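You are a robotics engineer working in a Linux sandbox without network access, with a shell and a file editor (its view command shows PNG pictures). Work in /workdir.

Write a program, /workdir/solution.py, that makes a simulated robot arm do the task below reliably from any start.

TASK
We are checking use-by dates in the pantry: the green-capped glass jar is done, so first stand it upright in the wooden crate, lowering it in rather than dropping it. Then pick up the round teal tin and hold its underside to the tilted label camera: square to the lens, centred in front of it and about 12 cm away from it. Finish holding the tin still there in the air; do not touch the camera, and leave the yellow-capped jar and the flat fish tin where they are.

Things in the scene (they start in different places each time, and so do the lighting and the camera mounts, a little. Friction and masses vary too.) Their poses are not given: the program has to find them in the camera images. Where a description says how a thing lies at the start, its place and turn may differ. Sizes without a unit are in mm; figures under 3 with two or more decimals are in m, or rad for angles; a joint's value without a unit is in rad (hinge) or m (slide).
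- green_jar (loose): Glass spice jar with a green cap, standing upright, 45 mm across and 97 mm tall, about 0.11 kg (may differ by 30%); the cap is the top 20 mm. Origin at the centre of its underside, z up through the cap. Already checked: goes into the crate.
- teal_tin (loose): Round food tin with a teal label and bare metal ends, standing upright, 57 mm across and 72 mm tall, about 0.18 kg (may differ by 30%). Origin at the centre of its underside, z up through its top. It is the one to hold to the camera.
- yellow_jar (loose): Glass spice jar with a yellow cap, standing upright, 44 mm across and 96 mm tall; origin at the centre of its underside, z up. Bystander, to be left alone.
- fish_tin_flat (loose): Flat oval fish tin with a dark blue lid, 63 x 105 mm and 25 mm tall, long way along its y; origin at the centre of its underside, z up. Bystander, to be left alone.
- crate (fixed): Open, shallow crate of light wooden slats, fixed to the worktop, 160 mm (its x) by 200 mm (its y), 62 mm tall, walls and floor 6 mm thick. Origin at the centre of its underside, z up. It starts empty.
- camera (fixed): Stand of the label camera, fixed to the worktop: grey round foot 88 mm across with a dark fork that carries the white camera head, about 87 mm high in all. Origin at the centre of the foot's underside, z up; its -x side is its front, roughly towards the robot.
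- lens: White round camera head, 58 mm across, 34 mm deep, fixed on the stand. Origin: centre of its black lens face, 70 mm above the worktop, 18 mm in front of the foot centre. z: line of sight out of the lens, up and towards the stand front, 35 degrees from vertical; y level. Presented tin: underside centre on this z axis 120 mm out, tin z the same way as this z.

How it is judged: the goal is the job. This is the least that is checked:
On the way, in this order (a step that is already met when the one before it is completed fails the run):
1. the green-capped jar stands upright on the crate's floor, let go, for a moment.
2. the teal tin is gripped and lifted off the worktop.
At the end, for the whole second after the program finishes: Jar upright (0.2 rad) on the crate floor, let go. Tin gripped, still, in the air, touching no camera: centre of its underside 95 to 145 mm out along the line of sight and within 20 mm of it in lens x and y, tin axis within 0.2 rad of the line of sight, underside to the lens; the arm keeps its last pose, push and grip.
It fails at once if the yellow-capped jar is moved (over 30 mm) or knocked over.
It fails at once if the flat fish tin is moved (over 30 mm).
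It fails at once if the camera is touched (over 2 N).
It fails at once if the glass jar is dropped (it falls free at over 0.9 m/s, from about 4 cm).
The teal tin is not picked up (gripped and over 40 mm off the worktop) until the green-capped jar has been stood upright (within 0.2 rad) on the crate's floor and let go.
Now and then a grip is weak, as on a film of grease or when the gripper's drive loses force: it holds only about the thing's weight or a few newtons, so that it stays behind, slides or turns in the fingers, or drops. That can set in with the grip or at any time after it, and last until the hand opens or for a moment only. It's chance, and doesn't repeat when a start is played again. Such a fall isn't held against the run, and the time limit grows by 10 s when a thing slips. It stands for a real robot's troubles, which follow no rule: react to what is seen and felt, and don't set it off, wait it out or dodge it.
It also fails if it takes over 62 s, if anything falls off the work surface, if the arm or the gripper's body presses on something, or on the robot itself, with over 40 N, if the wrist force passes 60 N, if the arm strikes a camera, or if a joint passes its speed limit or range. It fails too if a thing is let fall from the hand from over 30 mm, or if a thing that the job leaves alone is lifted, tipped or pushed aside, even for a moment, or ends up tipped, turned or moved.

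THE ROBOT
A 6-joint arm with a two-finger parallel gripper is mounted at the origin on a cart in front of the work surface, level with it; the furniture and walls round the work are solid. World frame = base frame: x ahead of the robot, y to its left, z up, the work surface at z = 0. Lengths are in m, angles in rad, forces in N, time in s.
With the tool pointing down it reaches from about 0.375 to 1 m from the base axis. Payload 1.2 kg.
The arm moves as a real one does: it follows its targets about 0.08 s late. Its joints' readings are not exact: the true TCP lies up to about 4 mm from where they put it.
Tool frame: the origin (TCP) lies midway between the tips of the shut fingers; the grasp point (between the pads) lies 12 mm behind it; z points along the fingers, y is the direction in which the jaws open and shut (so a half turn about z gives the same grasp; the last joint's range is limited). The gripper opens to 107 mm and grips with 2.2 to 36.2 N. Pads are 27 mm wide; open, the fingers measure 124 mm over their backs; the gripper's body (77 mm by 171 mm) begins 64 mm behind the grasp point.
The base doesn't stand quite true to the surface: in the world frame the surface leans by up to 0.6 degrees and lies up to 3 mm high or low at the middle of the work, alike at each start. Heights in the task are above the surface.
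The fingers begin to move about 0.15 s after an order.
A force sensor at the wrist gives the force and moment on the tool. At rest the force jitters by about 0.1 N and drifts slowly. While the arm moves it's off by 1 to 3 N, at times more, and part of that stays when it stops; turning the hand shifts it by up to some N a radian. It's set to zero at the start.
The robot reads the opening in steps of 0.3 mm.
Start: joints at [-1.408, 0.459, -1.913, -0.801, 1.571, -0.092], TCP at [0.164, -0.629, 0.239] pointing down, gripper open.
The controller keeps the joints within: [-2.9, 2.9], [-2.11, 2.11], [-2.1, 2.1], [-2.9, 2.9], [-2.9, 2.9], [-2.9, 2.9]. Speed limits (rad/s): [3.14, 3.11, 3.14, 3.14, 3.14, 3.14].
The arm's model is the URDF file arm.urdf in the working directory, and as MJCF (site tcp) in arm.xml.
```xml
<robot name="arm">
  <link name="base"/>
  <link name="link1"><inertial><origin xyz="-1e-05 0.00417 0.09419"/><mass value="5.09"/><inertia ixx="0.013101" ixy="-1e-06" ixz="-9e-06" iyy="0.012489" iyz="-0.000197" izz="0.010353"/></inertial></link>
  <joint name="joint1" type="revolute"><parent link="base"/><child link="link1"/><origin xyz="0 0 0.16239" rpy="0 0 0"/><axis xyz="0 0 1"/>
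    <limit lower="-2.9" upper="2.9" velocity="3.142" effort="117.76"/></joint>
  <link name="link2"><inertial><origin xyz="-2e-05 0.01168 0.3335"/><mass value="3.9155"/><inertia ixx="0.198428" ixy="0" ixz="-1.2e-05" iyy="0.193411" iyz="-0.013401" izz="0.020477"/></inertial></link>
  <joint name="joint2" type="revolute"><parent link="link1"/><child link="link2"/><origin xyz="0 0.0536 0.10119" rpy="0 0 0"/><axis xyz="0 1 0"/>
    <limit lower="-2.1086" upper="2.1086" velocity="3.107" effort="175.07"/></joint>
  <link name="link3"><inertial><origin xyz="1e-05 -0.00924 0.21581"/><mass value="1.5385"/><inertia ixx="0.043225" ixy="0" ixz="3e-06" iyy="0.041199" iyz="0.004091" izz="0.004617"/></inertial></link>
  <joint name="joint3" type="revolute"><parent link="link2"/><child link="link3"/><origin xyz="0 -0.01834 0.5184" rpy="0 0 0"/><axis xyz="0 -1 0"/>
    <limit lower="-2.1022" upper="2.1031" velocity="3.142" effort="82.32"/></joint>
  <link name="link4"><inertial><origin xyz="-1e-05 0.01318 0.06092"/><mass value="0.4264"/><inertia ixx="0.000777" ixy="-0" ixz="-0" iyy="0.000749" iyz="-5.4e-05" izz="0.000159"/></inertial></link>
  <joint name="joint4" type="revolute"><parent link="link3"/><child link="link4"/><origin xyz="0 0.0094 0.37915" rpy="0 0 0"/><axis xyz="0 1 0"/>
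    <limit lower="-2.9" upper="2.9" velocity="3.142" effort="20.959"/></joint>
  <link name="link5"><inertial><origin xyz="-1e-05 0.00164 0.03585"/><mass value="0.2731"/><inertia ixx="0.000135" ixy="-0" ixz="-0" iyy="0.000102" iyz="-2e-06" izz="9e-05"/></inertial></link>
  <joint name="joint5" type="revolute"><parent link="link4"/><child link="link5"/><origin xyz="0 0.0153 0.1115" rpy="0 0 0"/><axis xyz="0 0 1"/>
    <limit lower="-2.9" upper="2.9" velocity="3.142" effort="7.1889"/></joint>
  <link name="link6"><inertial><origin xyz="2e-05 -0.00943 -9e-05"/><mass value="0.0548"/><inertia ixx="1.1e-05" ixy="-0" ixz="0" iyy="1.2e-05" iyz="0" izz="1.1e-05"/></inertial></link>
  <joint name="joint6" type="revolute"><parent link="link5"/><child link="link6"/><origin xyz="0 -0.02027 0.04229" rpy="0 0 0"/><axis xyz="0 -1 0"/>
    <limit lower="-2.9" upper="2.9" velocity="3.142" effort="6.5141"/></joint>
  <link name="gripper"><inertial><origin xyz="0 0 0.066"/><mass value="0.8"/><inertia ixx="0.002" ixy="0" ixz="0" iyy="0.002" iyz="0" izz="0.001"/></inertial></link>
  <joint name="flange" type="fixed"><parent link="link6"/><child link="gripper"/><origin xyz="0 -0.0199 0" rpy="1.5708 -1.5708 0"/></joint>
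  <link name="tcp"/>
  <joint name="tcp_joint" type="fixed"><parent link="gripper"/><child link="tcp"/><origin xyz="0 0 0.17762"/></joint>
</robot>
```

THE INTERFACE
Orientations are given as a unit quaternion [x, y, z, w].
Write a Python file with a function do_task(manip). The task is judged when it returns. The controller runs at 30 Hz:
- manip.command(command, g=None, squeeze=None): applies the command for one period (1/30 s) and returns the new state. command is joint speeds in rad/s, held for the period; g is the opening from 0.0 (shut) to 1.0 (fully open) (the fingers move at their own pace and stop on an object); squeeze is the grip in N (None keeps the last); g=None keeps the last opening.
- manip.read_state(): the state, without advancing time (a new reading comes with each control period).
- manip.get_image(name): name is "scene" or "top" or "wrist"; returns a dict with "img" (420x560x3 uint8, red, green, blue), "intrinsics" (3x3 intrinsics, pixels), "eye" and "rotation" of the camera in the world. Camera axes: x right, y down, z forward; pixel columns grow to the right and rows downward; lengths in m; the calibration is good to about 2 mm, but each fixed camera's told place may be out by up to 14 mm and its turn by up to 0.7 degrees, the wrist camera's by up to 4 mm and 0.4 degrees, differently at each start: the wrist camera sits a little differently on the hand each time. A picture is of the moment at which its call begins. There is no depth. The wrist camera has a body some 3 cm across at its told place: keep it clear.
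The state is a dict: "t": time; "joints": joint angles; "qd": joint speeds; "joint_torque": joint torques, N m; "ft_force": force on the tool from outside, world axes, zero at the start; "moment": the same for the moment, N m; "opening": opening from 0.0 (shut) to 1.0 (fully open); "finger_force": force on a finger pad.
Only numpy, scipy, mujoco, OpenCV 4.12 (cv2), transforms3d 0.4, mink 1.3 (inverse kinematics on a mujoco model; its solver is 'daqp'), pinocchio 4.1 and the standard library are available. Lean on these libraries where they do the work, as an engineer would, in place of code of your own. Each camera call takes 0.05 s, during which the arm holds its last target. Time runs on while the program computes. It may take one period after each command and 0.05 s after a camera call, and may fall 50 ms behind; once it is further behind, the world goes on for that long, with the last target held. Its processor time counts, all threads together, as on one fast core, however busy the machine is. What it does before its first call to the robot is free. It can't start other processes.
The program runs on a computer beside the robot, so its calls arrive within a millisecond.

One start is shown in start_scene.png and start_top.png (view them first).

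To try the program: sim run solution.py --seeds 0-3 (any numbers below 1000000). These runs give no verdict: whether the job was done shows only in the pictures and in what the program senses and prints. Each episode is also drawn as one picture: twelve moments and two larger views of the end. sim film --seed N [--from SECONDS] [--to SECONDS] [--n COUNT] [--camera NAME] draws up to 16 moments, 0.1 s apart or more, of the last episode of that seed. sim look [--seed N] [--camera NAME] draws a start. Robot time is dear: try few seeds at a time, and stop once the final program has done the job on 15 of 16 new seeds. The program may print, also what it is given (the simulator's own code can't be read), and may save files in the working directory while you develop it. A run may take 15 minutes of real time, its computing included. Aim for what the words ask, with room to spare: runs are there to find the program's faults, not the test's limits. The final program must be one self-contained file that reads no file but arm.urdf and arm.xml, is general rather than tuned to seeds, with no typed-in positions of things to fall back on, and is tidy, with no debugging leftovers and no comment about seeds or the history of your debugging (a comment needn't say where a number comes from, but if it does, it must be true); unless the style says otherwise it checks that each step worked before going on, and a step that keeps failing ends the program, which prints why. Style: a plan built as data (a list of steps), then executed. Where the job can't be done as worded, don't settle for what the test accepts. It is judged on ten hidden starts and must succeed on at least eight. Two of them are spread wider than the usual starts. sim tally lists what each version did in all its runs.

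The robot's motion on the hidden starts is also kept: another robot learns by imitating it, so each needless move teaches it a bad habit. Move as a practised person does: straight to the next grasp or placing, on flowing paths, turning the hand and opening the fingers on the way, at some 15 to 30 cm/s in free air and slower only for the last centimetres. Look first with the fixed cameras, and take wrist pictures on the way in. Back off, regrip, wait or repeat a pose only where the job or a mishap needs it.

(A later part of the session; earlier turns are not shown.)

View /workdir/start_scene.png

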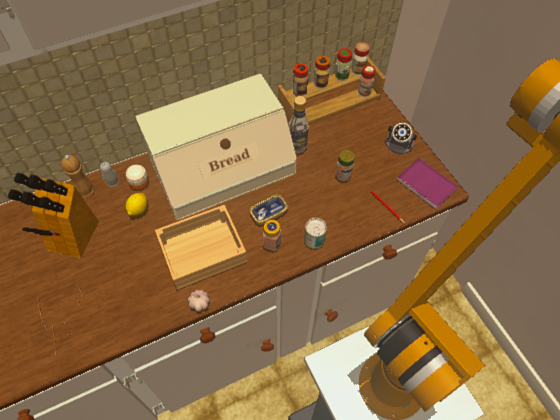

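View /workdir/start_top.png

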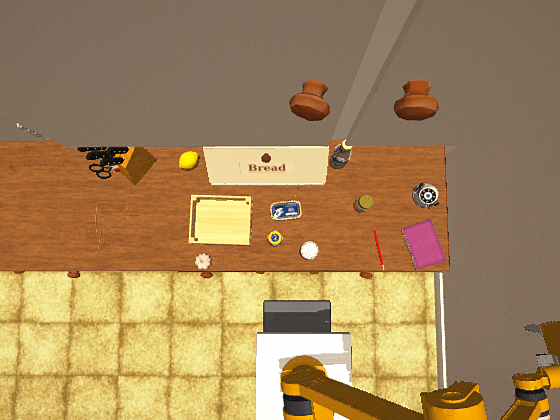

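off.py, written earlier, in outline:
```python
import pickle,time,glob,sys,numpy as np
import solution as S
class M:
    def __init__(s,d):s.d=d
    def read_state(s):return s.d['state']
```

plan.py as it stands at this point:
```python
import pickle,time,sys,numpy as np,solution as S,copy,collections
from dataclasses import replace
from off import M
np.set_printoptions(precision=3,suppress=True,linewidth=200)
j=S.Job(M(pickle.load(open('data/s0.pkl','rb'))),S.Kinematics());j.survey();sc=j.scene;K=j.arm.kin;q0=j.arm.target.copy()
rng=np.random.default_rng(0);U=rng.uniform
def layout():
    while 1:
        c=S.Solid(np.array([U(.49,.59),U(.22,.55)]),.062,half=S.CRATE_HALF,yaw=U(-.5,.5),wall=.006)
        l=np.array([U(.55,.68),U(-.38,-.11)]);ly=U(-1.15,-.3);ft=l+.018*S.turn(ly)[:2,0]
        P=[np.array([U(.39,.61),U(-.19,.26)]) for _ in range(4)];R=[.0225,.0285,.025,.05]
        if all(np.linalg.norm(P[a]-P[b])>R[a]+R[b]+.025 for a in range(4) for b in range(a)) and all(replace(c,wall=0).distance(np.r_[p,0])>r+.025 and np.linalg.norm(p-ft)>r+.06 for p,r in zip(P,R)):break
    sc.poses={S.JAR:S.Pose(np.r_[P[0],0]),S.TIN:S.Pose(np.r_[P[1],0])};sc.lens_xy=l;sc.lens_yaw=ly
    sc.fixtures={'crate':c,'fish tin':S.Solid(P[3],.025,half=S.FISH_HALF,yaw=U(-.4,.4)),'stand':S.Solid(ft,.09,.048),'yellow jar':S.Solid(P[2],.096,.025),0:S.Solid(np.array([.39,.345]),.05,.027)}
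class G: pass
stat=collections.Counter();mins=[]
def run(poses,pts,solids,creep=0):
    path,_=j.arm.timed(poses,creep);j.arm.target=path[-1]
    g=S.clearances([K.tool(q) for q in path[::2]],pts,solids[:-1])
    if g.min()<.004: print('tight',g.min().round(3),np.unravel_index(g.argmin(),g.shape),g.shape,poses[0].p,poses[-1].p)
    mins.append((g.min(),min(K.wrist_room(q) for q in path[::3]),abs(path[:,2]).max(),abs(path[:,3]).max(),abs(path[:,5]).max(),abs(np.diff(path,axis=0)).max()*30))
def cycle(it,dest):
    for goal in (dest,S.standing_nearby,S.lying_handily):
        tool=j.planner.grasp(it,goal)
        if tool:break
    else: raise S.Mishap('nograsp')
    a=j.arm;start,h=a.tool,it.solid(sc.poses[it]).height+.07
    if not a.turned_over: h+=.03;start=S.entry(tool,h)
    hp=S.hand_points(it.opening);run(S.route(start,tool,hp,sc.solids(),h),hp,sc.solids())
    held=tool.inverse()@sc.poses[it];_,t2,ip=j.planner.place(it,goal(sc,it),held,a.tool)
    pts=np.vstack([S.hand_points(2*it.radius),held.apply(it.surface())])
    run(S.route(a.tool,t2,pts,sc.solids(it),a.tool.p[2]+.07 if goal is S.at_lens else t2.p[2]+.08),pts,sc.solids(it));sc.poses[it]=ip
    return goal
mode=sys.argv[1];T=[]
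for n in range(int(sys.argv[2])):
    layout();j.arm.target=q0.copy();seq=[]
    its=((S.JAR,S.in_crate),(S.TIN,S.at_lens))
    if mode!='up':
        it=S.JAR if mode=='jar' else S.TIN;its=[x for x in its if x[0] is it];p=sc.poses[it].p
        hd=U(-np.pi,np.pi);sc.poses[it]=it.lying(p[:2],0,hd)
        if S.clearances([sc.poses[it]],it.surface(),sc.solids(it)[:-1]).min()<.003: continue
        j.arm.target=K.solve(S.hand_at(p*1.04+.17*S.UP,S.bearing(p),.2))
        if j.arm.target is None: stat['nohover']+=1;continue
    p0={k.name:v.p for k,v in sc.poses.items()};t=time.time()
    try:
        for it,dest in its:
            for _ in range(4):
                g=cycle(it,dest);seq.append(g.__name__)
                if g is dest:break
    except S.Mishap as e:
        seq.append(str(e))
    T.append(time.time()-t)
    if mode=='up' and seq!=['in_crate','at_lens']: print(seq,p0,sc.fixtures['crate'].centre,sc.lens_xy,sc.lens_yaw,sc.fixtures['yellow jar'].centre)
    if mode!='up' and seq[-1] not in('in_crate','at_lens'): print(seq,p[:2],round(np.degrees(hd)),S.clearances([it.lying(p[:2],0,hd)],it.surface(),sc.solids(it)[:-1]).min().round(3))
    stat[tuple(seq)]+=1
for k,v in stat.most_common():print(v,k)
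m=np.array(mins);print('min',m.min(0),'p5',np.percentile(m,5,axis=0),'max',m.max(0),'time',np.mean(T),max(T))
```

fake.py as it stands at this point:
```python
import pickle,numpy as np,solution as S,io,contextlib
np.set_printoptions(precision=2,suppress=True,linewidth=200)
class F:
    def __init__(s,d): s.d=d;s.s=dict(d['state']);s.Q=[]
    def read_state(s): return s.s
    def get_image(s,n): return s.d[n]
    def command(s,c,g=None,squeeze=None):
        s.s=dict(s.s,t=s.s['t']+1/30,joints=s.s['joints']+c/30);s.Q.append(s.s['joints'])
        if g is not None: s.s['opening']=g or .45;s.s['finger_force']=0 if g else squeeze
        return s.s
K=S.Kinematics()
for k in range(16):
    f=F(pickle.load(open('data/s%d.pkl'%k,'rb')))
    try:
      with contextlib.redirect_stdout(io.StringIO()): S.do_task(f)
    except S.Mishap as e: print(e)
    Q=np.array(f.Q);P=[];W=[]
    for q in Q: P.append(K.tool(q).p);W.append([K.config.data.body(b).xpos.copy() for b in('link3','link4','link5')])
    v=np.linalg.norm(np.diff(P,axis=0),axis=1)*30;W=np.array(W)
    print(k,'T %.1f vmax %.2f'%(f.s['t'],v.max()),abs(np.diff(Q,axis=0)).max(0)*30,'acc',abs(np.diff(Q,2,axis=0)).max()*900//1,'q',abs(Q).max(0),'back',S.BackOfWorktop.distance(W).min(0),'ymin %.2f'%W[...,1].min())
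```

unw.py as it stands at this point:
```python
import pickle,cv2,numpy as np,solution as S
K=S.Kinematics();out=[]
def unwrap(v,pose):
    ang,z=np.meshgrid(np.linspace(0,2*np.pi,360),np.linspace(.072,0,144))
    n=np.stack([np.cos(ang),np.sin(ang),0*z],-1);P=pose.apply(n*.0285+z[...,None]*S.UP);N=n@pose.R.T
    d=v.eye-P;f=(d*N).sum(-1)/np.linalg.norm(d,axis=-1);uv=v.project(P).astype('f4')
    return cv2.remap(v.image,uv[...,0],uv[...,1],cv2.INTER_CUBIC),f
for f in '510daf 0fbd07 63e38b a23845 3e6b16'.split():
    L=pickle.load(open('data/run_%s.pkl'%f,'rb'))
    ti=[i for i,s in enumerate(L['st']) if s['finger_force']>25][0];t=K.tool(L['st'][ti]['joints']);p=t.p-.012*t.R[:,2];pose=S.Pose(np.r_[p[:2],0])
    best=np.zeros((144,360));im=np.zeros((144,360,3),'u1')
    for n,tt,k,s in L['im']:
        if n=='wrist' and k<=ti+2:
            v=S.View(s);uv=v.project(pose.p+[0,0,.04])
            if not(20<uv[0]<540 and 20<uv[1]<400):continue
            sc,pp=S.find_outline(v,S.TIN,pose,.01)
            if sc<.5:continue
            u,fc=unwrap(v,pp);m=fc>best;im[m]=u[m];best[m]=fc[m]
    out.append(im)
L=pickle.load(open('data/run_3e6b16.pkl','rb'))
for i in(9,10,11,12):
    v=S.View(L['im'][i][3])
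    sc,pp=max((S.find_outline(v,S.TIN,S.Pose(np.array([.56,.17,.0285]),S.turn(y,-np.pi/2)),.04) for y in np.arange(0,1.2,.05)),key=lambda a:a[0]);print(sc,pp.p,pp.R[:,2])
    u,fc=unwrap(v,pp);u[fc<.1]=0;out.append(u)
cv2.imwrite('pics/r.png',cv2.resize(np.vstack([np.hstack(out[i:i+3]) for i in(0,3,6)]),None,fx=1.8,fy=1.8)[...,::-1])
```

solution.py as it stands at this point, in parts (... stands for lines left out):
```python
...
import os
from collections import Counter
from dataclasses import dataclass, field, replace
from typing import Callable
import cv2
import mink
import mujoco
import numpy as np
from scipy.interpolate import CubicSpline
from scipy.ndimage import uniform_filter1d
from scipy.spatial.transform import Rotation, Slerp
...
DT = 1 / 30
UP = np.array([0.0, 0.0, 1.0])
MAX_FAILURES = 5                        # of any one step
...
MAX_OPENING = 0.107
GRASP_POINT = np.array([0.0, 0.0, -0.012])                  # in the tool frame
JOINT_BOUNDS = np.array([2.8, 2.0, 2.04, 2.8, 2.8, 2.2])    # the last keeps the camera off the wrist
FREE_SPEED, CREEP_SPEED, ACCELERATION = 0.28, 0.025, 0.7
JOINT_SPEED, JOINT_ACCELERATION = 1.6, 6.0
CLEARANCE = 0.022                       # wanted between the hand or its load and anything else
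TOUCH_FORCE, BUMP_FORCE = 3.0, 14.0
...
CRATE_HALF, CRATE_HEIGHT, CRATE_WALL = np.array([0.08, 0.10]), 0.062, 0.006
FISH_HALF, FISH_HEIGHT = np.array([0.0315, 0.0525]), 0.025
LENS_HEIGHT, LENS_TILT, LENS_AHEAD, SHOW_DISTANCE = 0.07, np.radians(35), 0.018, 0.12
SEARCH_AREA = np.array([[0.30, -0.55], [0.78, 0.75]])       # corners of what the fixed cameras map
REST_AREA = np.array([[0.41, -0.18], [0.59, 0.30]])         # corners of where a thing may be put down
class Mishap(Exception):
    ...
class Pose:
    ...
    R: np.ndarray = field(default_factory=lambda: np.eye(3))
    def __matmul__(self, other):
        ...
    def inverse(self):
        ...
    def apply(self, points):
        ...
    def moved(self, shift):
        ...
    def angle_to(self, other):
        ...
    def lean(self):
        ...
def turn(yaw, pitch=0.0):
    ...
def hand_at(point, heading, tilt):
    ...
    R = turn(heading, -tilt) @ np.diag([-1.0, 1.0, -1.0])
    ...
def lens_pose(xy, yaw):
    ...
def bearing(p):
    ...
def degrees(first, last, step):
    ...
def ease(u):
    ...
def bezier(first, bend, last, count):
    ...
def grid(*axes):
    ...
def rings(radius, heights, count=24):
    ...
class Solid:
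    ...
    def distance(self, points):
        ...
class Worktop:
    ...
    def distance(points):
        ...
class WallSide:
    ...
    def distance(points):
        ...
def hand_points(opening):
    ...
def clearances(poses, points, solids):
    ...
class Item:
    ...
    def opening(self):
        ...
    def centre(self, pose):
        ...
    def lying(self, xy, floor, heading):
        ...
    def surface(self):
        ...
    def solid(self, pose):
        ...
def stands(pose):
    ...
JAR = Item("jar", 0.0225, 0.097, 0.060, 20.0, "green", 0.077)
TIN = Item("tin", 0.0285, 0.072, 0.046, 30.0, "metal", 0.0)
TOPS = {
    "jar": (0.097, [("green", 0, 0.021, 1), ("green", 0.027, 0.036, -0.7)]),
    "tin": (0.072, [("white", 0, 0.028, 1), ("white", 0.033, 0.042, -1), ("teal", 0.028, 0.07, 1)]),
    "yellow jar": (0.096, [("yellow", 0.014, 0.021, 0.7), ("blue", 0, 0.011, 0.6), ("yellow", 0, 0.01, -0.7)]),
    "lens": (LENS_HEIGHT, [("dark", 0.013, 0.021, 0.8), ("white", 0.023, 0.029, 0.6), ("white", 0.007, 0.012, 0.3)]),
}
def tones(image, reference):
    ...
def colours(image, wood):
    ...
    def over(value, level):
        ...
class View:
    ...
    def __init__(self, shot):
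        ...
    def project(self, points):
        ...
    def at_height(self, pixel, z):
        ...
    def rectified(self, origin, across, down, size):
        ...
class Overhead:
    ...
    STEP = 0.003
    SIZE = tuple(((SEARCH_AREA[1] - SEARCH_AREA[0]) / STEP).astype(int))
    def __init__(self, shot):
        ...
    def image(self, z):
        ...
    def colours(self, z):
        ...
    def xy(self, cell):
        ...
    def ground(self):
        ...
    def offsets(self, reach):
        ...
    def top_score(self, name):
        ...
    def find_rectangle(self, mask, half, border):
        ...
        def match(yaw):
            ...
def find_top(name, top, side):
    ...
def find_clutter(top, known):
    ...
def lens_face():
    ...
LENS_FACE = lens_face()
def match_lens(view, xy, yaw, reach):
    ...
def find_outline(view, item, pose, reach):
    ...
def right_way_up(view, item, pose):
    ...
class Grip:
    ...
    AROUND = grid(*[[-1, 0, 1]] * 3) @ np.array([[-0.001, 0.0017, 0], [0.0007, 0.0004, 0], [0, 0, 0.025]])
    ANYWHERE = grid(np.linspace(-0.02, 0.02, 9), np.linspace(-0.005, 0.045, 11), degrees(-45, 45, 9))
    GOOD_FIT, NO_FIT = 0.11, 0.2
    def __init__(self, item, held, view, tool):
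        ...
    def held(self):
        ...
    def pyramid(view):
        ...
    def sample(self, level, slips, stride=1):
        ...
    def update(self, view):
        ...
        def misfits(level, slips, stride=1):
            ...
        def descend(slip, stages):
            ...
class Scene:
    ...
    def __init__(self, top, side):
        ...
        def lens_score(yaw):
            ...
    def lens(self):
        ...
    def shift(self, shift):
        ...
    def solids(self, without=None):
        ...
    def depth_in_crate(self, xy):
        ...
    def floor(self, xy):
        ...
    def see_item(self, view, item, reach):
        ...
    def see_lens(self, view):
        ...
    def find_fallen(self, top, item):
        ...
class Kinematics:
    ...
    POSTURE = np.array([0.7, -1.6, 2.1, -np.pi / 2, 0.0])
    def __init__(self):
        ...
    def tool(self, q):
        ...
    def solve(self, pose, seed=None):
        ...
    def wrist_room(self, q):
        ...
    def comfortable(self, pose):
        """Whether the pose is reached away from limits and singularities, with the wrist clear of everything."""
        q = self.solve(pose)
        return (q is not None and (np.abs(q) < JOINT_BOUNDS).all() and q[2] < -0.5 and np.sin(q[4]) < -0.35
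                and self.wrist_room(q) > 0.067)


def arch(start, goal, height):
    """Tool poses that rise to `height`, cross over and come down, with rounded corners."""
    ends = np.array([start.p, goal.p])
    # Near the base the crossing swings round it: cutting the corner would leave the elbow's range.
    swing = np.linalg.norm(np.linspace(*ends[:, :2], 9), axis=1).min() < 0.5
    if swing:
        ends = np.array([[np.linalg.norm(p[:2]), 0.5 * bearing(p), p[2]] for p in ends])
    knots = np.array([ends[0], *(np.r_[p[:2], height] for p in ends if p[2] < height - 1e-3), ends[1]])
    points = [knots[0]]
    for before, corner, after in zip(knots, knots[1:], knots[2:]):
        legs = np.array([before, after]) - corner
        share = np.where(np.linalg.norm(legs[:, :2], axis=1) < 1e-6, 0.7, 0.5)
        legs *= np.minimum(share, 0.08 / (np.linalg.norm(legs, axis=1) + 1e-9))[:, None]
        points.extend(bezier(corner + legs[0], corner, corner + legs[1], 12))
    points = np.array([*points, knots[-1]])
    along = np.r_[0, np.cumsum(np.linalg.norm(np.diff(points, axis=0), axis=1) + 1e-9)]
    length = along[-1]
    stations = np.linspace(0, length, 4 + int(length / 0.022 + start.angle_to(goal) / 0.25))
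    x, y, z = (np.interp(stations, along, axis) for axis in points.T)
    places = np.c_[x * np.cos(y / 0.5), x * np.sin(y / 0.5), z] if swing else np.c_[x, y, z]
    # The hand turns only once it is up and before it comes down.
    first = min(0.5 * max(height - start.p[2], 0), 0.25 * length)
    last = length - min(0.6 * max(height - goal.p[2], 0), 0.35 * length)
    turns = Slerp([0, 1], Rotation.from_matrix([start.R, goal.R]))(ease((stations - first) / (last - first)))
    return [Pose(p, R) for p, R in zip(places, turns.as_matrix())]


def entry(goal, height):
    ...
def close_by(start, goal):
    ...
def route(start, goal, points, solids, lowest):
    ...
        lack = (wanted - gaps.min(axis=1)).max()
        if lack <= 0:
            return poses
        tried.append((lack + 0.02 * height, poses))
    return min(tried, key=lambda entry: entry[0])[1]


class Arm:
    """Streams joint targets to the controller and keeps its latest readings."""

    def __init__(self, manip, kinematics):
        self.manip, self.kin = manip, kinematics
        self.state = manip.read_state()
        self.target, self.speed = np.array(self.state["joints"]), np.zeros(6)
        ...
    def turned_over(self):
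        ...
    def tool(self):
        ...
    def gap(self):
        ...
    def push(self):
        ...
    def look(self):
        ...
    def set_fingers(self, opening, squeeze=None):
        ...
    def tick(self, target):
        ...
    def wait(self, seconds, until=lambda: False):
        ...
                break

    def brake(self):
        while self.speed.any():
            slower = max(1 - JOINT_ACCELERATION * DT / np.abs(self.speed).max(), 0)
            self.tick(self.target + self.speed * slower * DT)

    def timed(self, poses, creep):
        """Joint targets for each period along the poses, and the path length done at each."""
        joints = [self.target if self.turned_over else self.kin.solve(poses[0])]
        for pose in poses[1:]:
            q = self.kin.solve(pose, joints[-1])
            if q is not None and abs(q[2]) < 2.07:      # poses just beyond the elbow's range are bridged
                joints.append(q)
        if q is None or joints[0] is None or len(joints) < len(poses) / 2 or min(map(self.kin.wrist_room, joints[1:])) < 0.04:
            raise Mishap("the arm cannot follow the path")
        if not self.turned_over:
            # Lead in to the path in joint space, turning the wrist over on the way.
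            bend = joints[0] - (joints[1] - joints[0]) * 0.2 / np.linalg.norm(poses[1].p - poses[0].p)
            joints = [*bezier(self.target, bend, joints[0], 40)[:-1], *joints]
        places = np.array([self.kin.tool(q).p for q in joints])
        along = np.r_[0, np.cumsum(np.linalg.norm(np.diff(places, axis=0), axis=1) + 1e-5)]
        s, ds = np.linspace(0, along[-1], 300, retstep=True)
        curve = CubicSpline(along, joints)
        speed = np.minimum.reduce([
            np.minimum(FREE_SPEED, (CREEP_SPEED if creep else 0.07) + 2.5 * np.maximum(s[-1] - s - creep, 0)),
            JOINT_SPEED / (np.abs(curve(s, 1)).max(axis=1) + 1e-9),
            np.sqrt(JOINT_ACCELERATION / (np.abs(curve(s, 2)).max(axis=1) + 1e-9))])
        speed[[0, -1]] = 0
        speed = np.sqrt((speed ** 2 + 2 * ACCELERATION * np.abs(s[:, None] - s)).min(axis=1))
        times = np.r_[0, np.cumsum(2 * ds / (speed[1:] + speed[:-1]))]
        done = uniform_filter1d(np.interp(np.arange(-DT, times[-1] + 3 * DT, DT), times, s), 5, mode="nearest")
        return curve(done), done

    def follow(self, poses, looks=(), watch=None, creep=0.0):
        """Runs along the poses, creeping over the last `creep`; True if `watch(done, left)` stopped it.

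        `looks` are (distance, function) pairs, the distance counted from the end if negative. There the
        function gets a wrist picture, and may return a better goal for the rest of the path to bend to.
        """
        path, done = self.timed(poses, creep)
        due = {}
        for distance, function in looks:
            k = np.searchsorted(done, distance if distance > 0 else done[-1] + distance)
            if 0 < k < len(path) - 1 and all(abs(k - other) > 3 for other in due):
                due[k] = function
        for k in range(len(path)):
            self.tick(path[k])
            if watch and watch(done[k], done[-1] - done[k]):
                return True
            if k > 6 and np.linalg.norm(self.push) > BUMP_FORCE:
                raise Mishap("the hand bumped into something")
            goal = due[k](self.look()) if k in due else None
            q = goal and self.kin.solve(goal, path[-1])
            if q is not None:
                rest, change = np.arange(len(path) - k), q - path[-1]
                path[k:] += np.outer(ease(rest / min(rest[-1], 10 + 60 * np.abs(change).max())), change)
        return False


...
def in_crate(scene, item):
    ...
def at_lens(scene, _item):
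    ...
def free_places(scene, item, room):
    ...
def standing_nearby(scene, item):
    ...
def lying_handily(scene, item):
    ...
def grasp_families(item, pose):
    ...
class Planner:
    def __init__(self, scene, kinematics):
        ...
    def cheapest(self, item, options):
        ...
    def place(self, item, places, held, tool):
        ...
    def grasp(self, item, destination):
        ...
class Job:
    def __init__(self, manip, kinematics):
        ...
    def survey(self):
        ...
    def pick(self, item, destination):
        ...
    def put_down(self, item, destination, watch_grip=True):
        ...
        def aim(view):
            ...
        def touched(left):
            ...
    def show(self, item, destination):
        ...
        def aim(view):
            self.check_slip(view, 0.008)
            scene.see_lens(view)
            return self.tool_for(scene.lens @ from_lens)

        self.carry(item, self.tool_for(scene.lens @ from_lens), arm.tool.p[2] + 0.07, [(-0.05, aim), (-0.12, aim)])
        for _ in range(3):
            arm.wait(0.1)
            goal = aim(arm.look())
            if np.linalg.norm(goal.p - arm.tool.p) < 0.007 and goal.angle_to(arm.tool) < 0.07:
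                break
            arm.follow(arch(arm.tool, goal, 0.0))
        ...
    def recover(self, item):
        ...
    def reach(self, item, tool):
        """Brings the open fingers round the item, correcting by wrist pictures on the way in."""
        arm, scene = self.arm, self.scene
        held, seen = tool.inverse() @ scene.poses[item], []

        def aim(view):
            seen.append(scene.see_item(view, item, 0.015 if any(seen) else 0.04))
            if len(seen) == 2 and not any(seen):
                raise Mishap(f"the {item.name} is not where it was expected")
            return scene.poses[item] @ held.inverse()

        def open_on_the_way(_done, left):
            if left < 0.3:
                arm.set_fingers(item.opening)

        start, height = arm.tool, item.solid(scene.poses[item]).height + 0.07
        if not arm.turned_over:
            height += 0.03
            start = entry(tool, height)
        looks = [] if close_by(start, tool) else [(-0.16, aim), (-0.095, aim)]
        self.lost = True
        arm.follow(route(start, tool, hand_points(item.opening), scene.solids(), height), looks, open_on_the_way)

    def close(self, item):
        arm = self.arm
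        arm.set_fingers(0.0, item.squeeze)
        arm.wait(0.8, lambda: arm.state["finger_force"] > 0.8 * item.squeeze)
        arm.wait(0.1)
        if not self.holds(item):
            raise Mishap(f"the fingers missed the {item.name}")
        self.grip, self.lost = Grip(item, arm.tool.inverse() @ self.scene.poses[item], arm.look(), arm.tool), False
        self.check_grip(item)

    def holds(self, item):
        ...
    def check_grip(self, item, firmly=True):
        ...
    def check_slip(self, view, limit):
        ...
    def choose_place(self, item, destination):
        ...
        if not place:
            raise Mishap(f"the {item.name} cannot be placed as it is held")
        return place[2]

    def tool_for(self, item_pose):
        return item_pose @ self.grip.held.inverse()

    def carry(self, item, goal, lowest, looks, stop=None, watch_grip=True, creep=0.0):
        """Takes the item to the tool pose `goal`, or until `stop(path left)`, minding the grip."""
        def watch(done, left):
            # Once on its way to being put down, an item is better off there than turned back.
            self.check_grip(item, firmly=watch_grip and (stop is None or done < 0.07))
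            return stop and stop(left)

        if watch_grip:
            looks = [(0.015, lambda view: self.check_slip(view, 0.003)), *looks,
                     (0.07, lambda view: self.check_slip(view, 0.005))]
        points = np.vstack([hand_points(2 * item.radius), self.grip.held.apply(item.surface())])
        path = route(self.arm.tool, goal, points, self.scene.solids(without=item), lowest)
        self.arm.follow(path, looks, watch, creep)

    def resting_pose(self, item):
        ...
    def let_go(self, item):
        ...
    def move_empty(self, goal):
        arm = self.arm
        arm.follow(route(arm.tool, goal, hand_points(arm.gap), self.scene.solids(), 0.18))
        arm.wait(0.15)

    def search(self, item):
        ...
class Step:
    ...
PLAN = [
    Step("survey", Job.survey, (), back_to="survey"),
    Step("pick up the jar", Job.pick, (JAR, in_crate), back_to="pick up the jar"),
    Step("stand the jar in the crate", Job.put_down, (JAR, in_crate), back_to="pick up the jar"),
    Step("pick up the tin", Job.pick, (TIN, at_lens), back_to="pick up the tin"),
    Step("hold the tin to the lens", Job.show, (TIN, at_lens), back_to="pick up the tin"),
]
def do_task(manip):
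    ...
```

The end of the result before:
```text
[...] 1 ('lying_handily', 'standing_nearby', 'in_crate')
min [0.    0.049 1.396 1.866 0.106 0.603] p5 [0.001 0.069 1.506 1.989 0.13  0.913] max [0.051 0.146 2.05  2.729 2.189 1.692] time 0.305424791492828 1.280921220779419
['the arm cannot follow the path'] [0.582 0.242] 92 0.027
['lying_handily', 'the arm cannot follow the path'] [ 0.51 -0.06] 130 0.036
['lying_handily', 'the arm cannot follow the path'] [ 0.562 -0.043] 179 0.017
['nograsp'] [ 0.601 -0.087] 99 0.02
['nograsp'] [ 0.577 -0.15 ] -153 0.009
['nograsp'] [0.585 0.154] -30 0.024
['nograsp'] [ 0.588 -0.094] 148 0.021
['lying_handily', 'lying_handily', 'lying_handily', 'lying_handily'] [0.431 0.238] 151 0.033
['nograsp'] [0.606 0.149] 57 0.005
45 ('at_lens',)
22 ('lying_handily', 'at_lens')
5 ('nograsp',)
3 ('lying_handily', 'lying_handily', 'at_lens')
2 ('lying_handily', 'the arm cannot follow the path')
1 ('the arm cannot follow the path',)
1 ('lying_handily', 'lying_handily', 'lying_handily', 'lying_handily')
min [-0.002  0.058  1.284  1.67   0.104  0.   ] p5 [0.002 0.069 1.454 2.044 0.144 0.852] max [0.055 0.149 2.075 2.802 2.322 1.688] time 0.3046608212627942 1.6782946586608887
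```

```bash
cd /workdir; python3 - <<'E'
s=open('solution.py').read()
a=s.index("    turns = Slerp([0, 1]");b=s.index("class Arm:")
s=s[:a]+'''    keys = [start.R, goal.R]
    start_facing, goal_facing = (bearing(turn(-bearing(pose.p)) @ -pose.R[:, 0]) for pose in (start, goal))
    if abs(goal_facing - start_facing) > 2.4:           # the short way round may be past the last joint's range
        middle = places[len(places) // 2]
        keys.insert(1, hand_at(middle, bearing(middle), 0.35).R)
    turns = Slerp(np.linspace(0, 1, len(keys)), Rotation.from_matrix(keys))(ease((stations - first) / (last - first)))
    return [Pose(p, R) for p, R in zip(places, turns.as_matrix())]


def close_by(start, goal):
    return np.linalg.norm((goal.p - start.p)[:2]) < 0.015 and start.angle_to(goal) < 0.2


'''+s[b:]
s=s.replace('''

def arch(start''','''
    def track(self, poses, seed):
        """Joint angles along the poses, bridging any just beyond the elbow's range; None if that will not do."""
        joints = []
        for pose in poses:
            q = self.solve(pose, joints[-1] if joints else seed)
            reached = q is not None and abs(q[2]) < 2.07
            if reached:
                joints.append(q)
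        clear = reached and len(joints) > len(poses) / 2 and min(map(self.wrist_room, joints)) > 0.04
        return joints if clear else None


def arch(start''',1)
a=s.index("    def timed(self");b=s.index("        places = np.array([self.kin.tool(q).p")
s=s[:a]+'''    def route(self, goal, points, solids, lowest):
        """Joint angles along the lowest arch that keeps the points off every solid, or comes nearest to that."""
        start = self.tool
        if not self.turned_over:
            # The first reach comes from the right and joins an arch shortly before the goal.
            lowest += 0.03
            xy = goal.p[:2] * min(1, 0.56 / np.linalg.norm(goal.p[:2]))
            start = Pose(np.zeros(3), turn(-0.3)) @ Pose(np.r_[xy, lowest], goal.R)
        tried = []
        for height in [0.0] if close_by(start, goal) else lowest + np.arange(0, 0.15, 0.02):
            poses = arch(start, goal, height)
            gaps = clearances(poses, points, solids)
            wanted = np.minimum(CLEARANCE, np.minimum(gaps[:, 0], gaps[:, -1]) - 0.003)
            lack = (wanted - gaps.min(axis=1)).max()
            tried.append((max(lack, 0) + 0.02 * height, poses))
            joints = lack <= 0 and self.join(poses)
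            if joints:
                return joints
        for _, poses in sorted(tried, key=lambda entry: entry[0]):
            joints = self.join(poses)
            if joints:
                return joints
        raise Mishap("the arm cannot follow the path")

    def join(self, poses):
        """Joint angles from the present ones along the poses, turning the wrist over on the way if need be."""
        joints = self.kin.track(poses, self.target if self.turned_over else None)
        if not joints:
            return None
        if self.turned_over:
            return [self.target, *joints[1:]]
        bend = joints[0] - (joints[1] - joints[0]) * 0.2 / np.linalg.norm(poses[1].p - poses[0].p)
        return [*bezier(self.target, bend, joints[0], 40)[:-1], *joints]

    def timed(self, joints, creep):
        """Joint targets for each period along the route, and the path length done at each."""
'''+s[b:]
s=s.replace("def follow(self, poses, looks","def follow(self, route, looks").replace("Runs along the poses, creeping","Runs along the route, creeping").replace("self.timed(poses, creep)","self.timed(route, creep)")
a=s.index("        start, height = arm.tool, item.solid");b=s.index("    def close(self")
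s=s[:a]+'''        route = arm.route(tool, hand_points(item.opening), scene.solids(), item.solid(scene.poses[item]).height + 0.07)
        self.lost = True                # until the fingers have found it
        arm.follow(route, [] if close_by(arm.tool, tool) else [(-0.16, aim), (-0.095, aim)], open_on_the_way)

'''+s[b:]
s=s.replace('''        path = route(self.arm.tool, goal, points, self.scene.solids(without=item), lowest)
        self.arm.follow(path, looks, watch, creep)''','''        self.arm.follow(self.arm.route(goal, points, self.scene.solids(without=item), lowest), looks, watch, creep)''')
s=s.replace("arm.follow(route(arm.tool, goal, hand_points(arm.gap), self.scene.solids(), 0.18))","arm.follow(arm.route(goal, hand_points(arm.gap), self.scene.solids(), 0.18))")
s=s.replace("arm.follow(arch(arm.tool, goal, 0.0))","self.carry(item, goal, 0.0, watch_grip=False)")
s=s.replace("def carry(self, item, goal, lowest, looks, stop","def carry(self, item, goal, lowest, looks=(), stop")
open('solution.py','w').write(s)
s=open('plan.py').read()
s=s.replace("    if not a.turned_over: h+=.03;start=S.entry(tool,h)\n","").replace("S.route(start,","a.route(").replace("S.route(a.tool,","a.route(").replace(",poses[0].p,poses[-1].p","")
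open('plan.py','w').write(s)
E
(python3 plan.py up 300 >p1 2>&1 & python3 plan.py jar 80 >p2 2>&1 & python3 plan.py tin 80 >p3 2>&1; wait); cat p1; grep -v tight p2 p3 -h; python3 - <<'E'
import solution as S,pickle,numpy as np,time
from off import M
np.set_printoptions(precision=3,suppress=True,linewidth=200)
for k in range(16):
    j=S.Job(M(pickle.load(open('data/s%d.pkl'%k,'rb'))),S.Kinematics());t=time.time();j.survey();t=time.time()-t;sc=j.scene
    top,side=[S.Overhead(j.arm.manip.d[n]) for n in('top','scene')];o=''
    for n in S.TOPS:
        a=top.top_score(n)+S.cv2.dilate(side.top_score(n),np.ones((29,29)));_,m,_,p=S.cv2.minMaxLoc(a);S.cv2.circle(a,p,24,0,-1);o+='%s %.2f/%.2f '%(n,m,a.max())
    print(k,o,'fish %.2f'%top.find_rectangle(top.colours(.025)['blue'],S.FISH_HALF-.008,.012)[0],'crate %.2f'%top.find_rectangle(top.colours(.062)['pale'],S.CRATE_HALF,.015)[0],sc.fixtures['crate'].centre,round(np.degrees(sc.lens_yaw)),[s.centre for n,s in sc.fixtures.items() if isinstance(n,int)],'%.2f'%t)
L=pickle.load(open('data/run_3e6b16.pkl','rb'));I=L['im'];sc=S.Scene(S.Overhead(I[0][3]),S.Overhead(I[1][3]));sc.poses[S.JAR]=S.Pose(np.r_[sc.fixtures['crate'].centre,0]);sc.poses[S.TIN]=S.JAR.lying([.56,.17],0,.6)
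for it,ims in((S.JAR,(5,6,7)),(S.TIN,(9,10,11,12))):
    p=sc.poses[it]=sc.find_fallen(S.Overhead(I[13][3]),it);print(it.name,it.centre(p),p.R[:,2])
    for i in ims:
        v=S.View(I[i][3]);s,q=max((S.find_outline(v,it,it.lying(it.centre(p)[:2],0,h),.025) for h in S.bearing(-p.R[:,2])+S.degrees(-15,15,3)),key=lambda f:f[0]);print('  ',s,it.centre(q),q.R[:,2],S.right_way_up(v,it,q))
E
```

```text
tight 0.004 (np.int64(5), np.int64(37)) (8, 47)
tight 0.001 (np.int64(4), np.int64(74)) (8, 78)
tight 0.003 (np.int64(5), np.int64(40)) (8, 41)
tight 0.003 (np.int64(4), np.int64(1)) (7, 26)
300 ('in_crate', 'at_lens')
min [0.001 0.042 1.084 1.842 0.101 0.406] p5 [0.014 0.062 1.406 1.992 0.138 0.507] max [0.088 0.181 2.039 2.757 1.727 1.658] time 0.16198371489842733 0.2877633571624756
['nograsp'] [ 0.605 -0.14 ] -114 0.01
['nograsp'] [0.567 0.144] 99 0.059
41 ('in_crate',)
20 ('lying_handily', 'in_crate')
4 ('standing_nearby', 'in_crate')
3 ('lying_handily', 'lying_handily', 'in_crate')
2 ('lying_handily', 'lying_handily', 'standing_nearby', 'in_crate')
2 ('nograsp',)
1 ('lying_handily', 'standing_nearby', 'in_crate')
min [0.    0.049 1.396 1.866 0.106 0.603] p5 [0.001 0.068 1.512 1.994 0.13  0.912] max [0.051 0.146 2.058 2.735 2.189 1.692] time 0.33254364092056066 1.3185508251190186
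['the arm cannot follow the path'] [0.582 0.242] 92 0.027
['lying_handily', 'lying_handily', 'lying_handily', 'lying_handily'] [ 0.51 -0.06] 130 0.036
['nograsp'] [ 0.601 -0.087] 99 0.02
['nograsp'] [ 0.577 -0.15 ] -153 0.009
['nograsp'] [0.585 0.154] -30 0.024
['nograsp'] [ 0.588 -0.094] 148 0.021
['lying_handily', 'lying_handily', 'lying_handily', 'lying_handily'] [0.431 0.238] 151 0.033
['nograsp'] [0.606 0.149] 57 0.005
45 ('at_lens',)
23 ('lying_handily', 'at_lens')
5 ('nograsp',)
3 ('lying_handily', 'lying_handily', 'at_lens')
2 ('lying_handily', 'lying_handily', 'lying_handily', 'lying_handily')
1 ('the arm cannot follow the path',)
min [-0.002  0.058  1.284  1.67   0.104  0.   ] p5 [0.002 0.068 1.454 2.045 0.144 0.763] max [0.055 0.149 2.075 2.802 2.322 1.7  ] time 0.31148924103266074 1.808312177658081
0 jar 1.99/1.03 tin 1.93/1.28 yellow jar 2.14/1.20 lens 2.23/1.92  fish 0.56 crate 0.77 [0.545 0.424] -38 [array([0.389, 0.352])] 0.45
1 jar 1.96/0.98 tin 1.92/1.33 yellow jar 1.94/1.15 lens 2.37/1.80  fish 0.60 crate 0.76 [0.547 0.369] -50 [array([0.393, 0.344])] 0.47
2 jar 1.96/0.97 tin 1.88/1.20 yellow jar 2.13/1.15 lens 2.34/1.80  fish 0.58 crate 0.72 [0.531 0.367] -31 [array([0.395, 0.358])] 0.48
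3 jar 1.97/0.98 tin 1.92/1.35 yellow jar 2.11/1.20 lens 2.17/1.80  fish 0.51 crate 0.68 [0.554 0.323] -44 [array([0.393, 0.335])] 0.42
4 jar 1.94/1.34 tin 1.98/1.21 yellow jar 2.19/1.19 lens 2.25/1.82  fish 0.62 crate 0.86 [0.537 0.242] -32 [array([0.396, 0.339])] 0.34
5 jar 1.98/0.80 tin 1.94/1.26 yellow jar 2.03/1.19 lens 2.21/1.88  fish 0.63 crate 0.78 [0.506 0.393] -46 [array([0.388, 0.342])] 0.48
6 jar 1.96/1.00 tin 1.91/1.27 yellow jar 2.09/1.20 lens 2.10/1.80  fish 0.56 crate 0.74 [0.562 0.31 ] -46 [array([0.397, 0.34 ])] 0.46
7 jar 1.96/0.97 tin 1.83/1.26 yellow jar 2.11/1.13 lens 2.22/1.80  fish 0.56 crate 0.73 [0.533 0.473] -46 [array([0.384, 0.341])] 0.44
8 jar 1.96/0.98 tin 1.92/1.25 yellow jar 2.02/1.20 lens 2.30/1.83  fish 0.58 crate 0.66 [0.55  0.472] -31 [array([0.401, 0.349])] 0.45
9 jar 1.97/1.22 tin 1.99/1.25 yellow jar 2.17/1.20 lens 2.23/1.85  fish 0.60 crate 0.72 [0.56  0.358] -56 [array([0.401, 0.334]), array([0.363, 0.604])] 0.48
10 jar 1.92/0.77 tin 1.95/1.33 yellow jar 2.01/1.20 lens 2.31/1.80  fish 0.50 crate 0.80 [0.514 0.405] -52 [array([0.393, 0.346])] 0.47
11 jar 1.96/0.99 tin 1.99/1.17 yellow jar 2.09/1.20 lens 2.24/1.79  fish 0.58 crate 0.78 [0.538 0.329] -41 [array([0.379, 0.341])] 0.42
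12 jar 1.98/0.98 tin 2.01/1.28 yellow jar 2.02/1.19 lens 2.28/1.87  fish 0.56 crate 0.72 [0.538 0.422] -31 [array([0.396, 0.344])] 0.49
13 jar 1.95/0.98 tin 1.99/1.36 yellow jar 2.08/1.19 lens 2.22/1.80  fish 0.57 crate 0.68 [0.573 0.351] -28 [array([0.4  , 0.345])] 0.36
14 jar 1.94/0.75 tin 1.85/1.24 yellow jar 1.95/1.19 lens 2.35/1.80  fish 0.63 crate 0.66 [0.566 0.346] -62 [array([0.386, 0.353])] 0.35
15 jar 1.97/1.23 tin 1.90/1.20 yellow jar 2.16/1.20 lens 1.93/1.80  fish 0.49 crate 0.68 [0.534 0.378] -36 [array([0.385, 0.345])] 0.34
jar [0.52  0.024 0.022] [-0.914 -0.407  0.   ]
   0.6025539636611938 [0.523 0.025 0.022] [-0.914 -0.407  0.   ] 0.98201525
   0.6116943955421448 [0.525 0.024 0.022] [-0.914 -0.407  0.   ] 0.9898077
   0.6355504393577576 [0.526 0.024 0.022] [-0.914 -0.407  0.   ] 0.989432
tin [0.529 0.147 0.029] [-0.809 -0.588  0.   ]
   0.7919767498970032 [0.531 0.147 0.029] [-0.809 -0.588  0.   ] 0.2221374045801527
   0.7560240030288696 [0.529 0.151 0.029] [-0.777 -0.629  0.   ] 0.10076335877862595
   0.8149353861808777 [0.532 0.141 0.029] [-0.809 -0.588  0.   ] 0.15114503816793892
   0.8077849745750427 [0.53  0.146 0.028] [-0.809 -0.588  0.   ] 0.19872773536895674
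```

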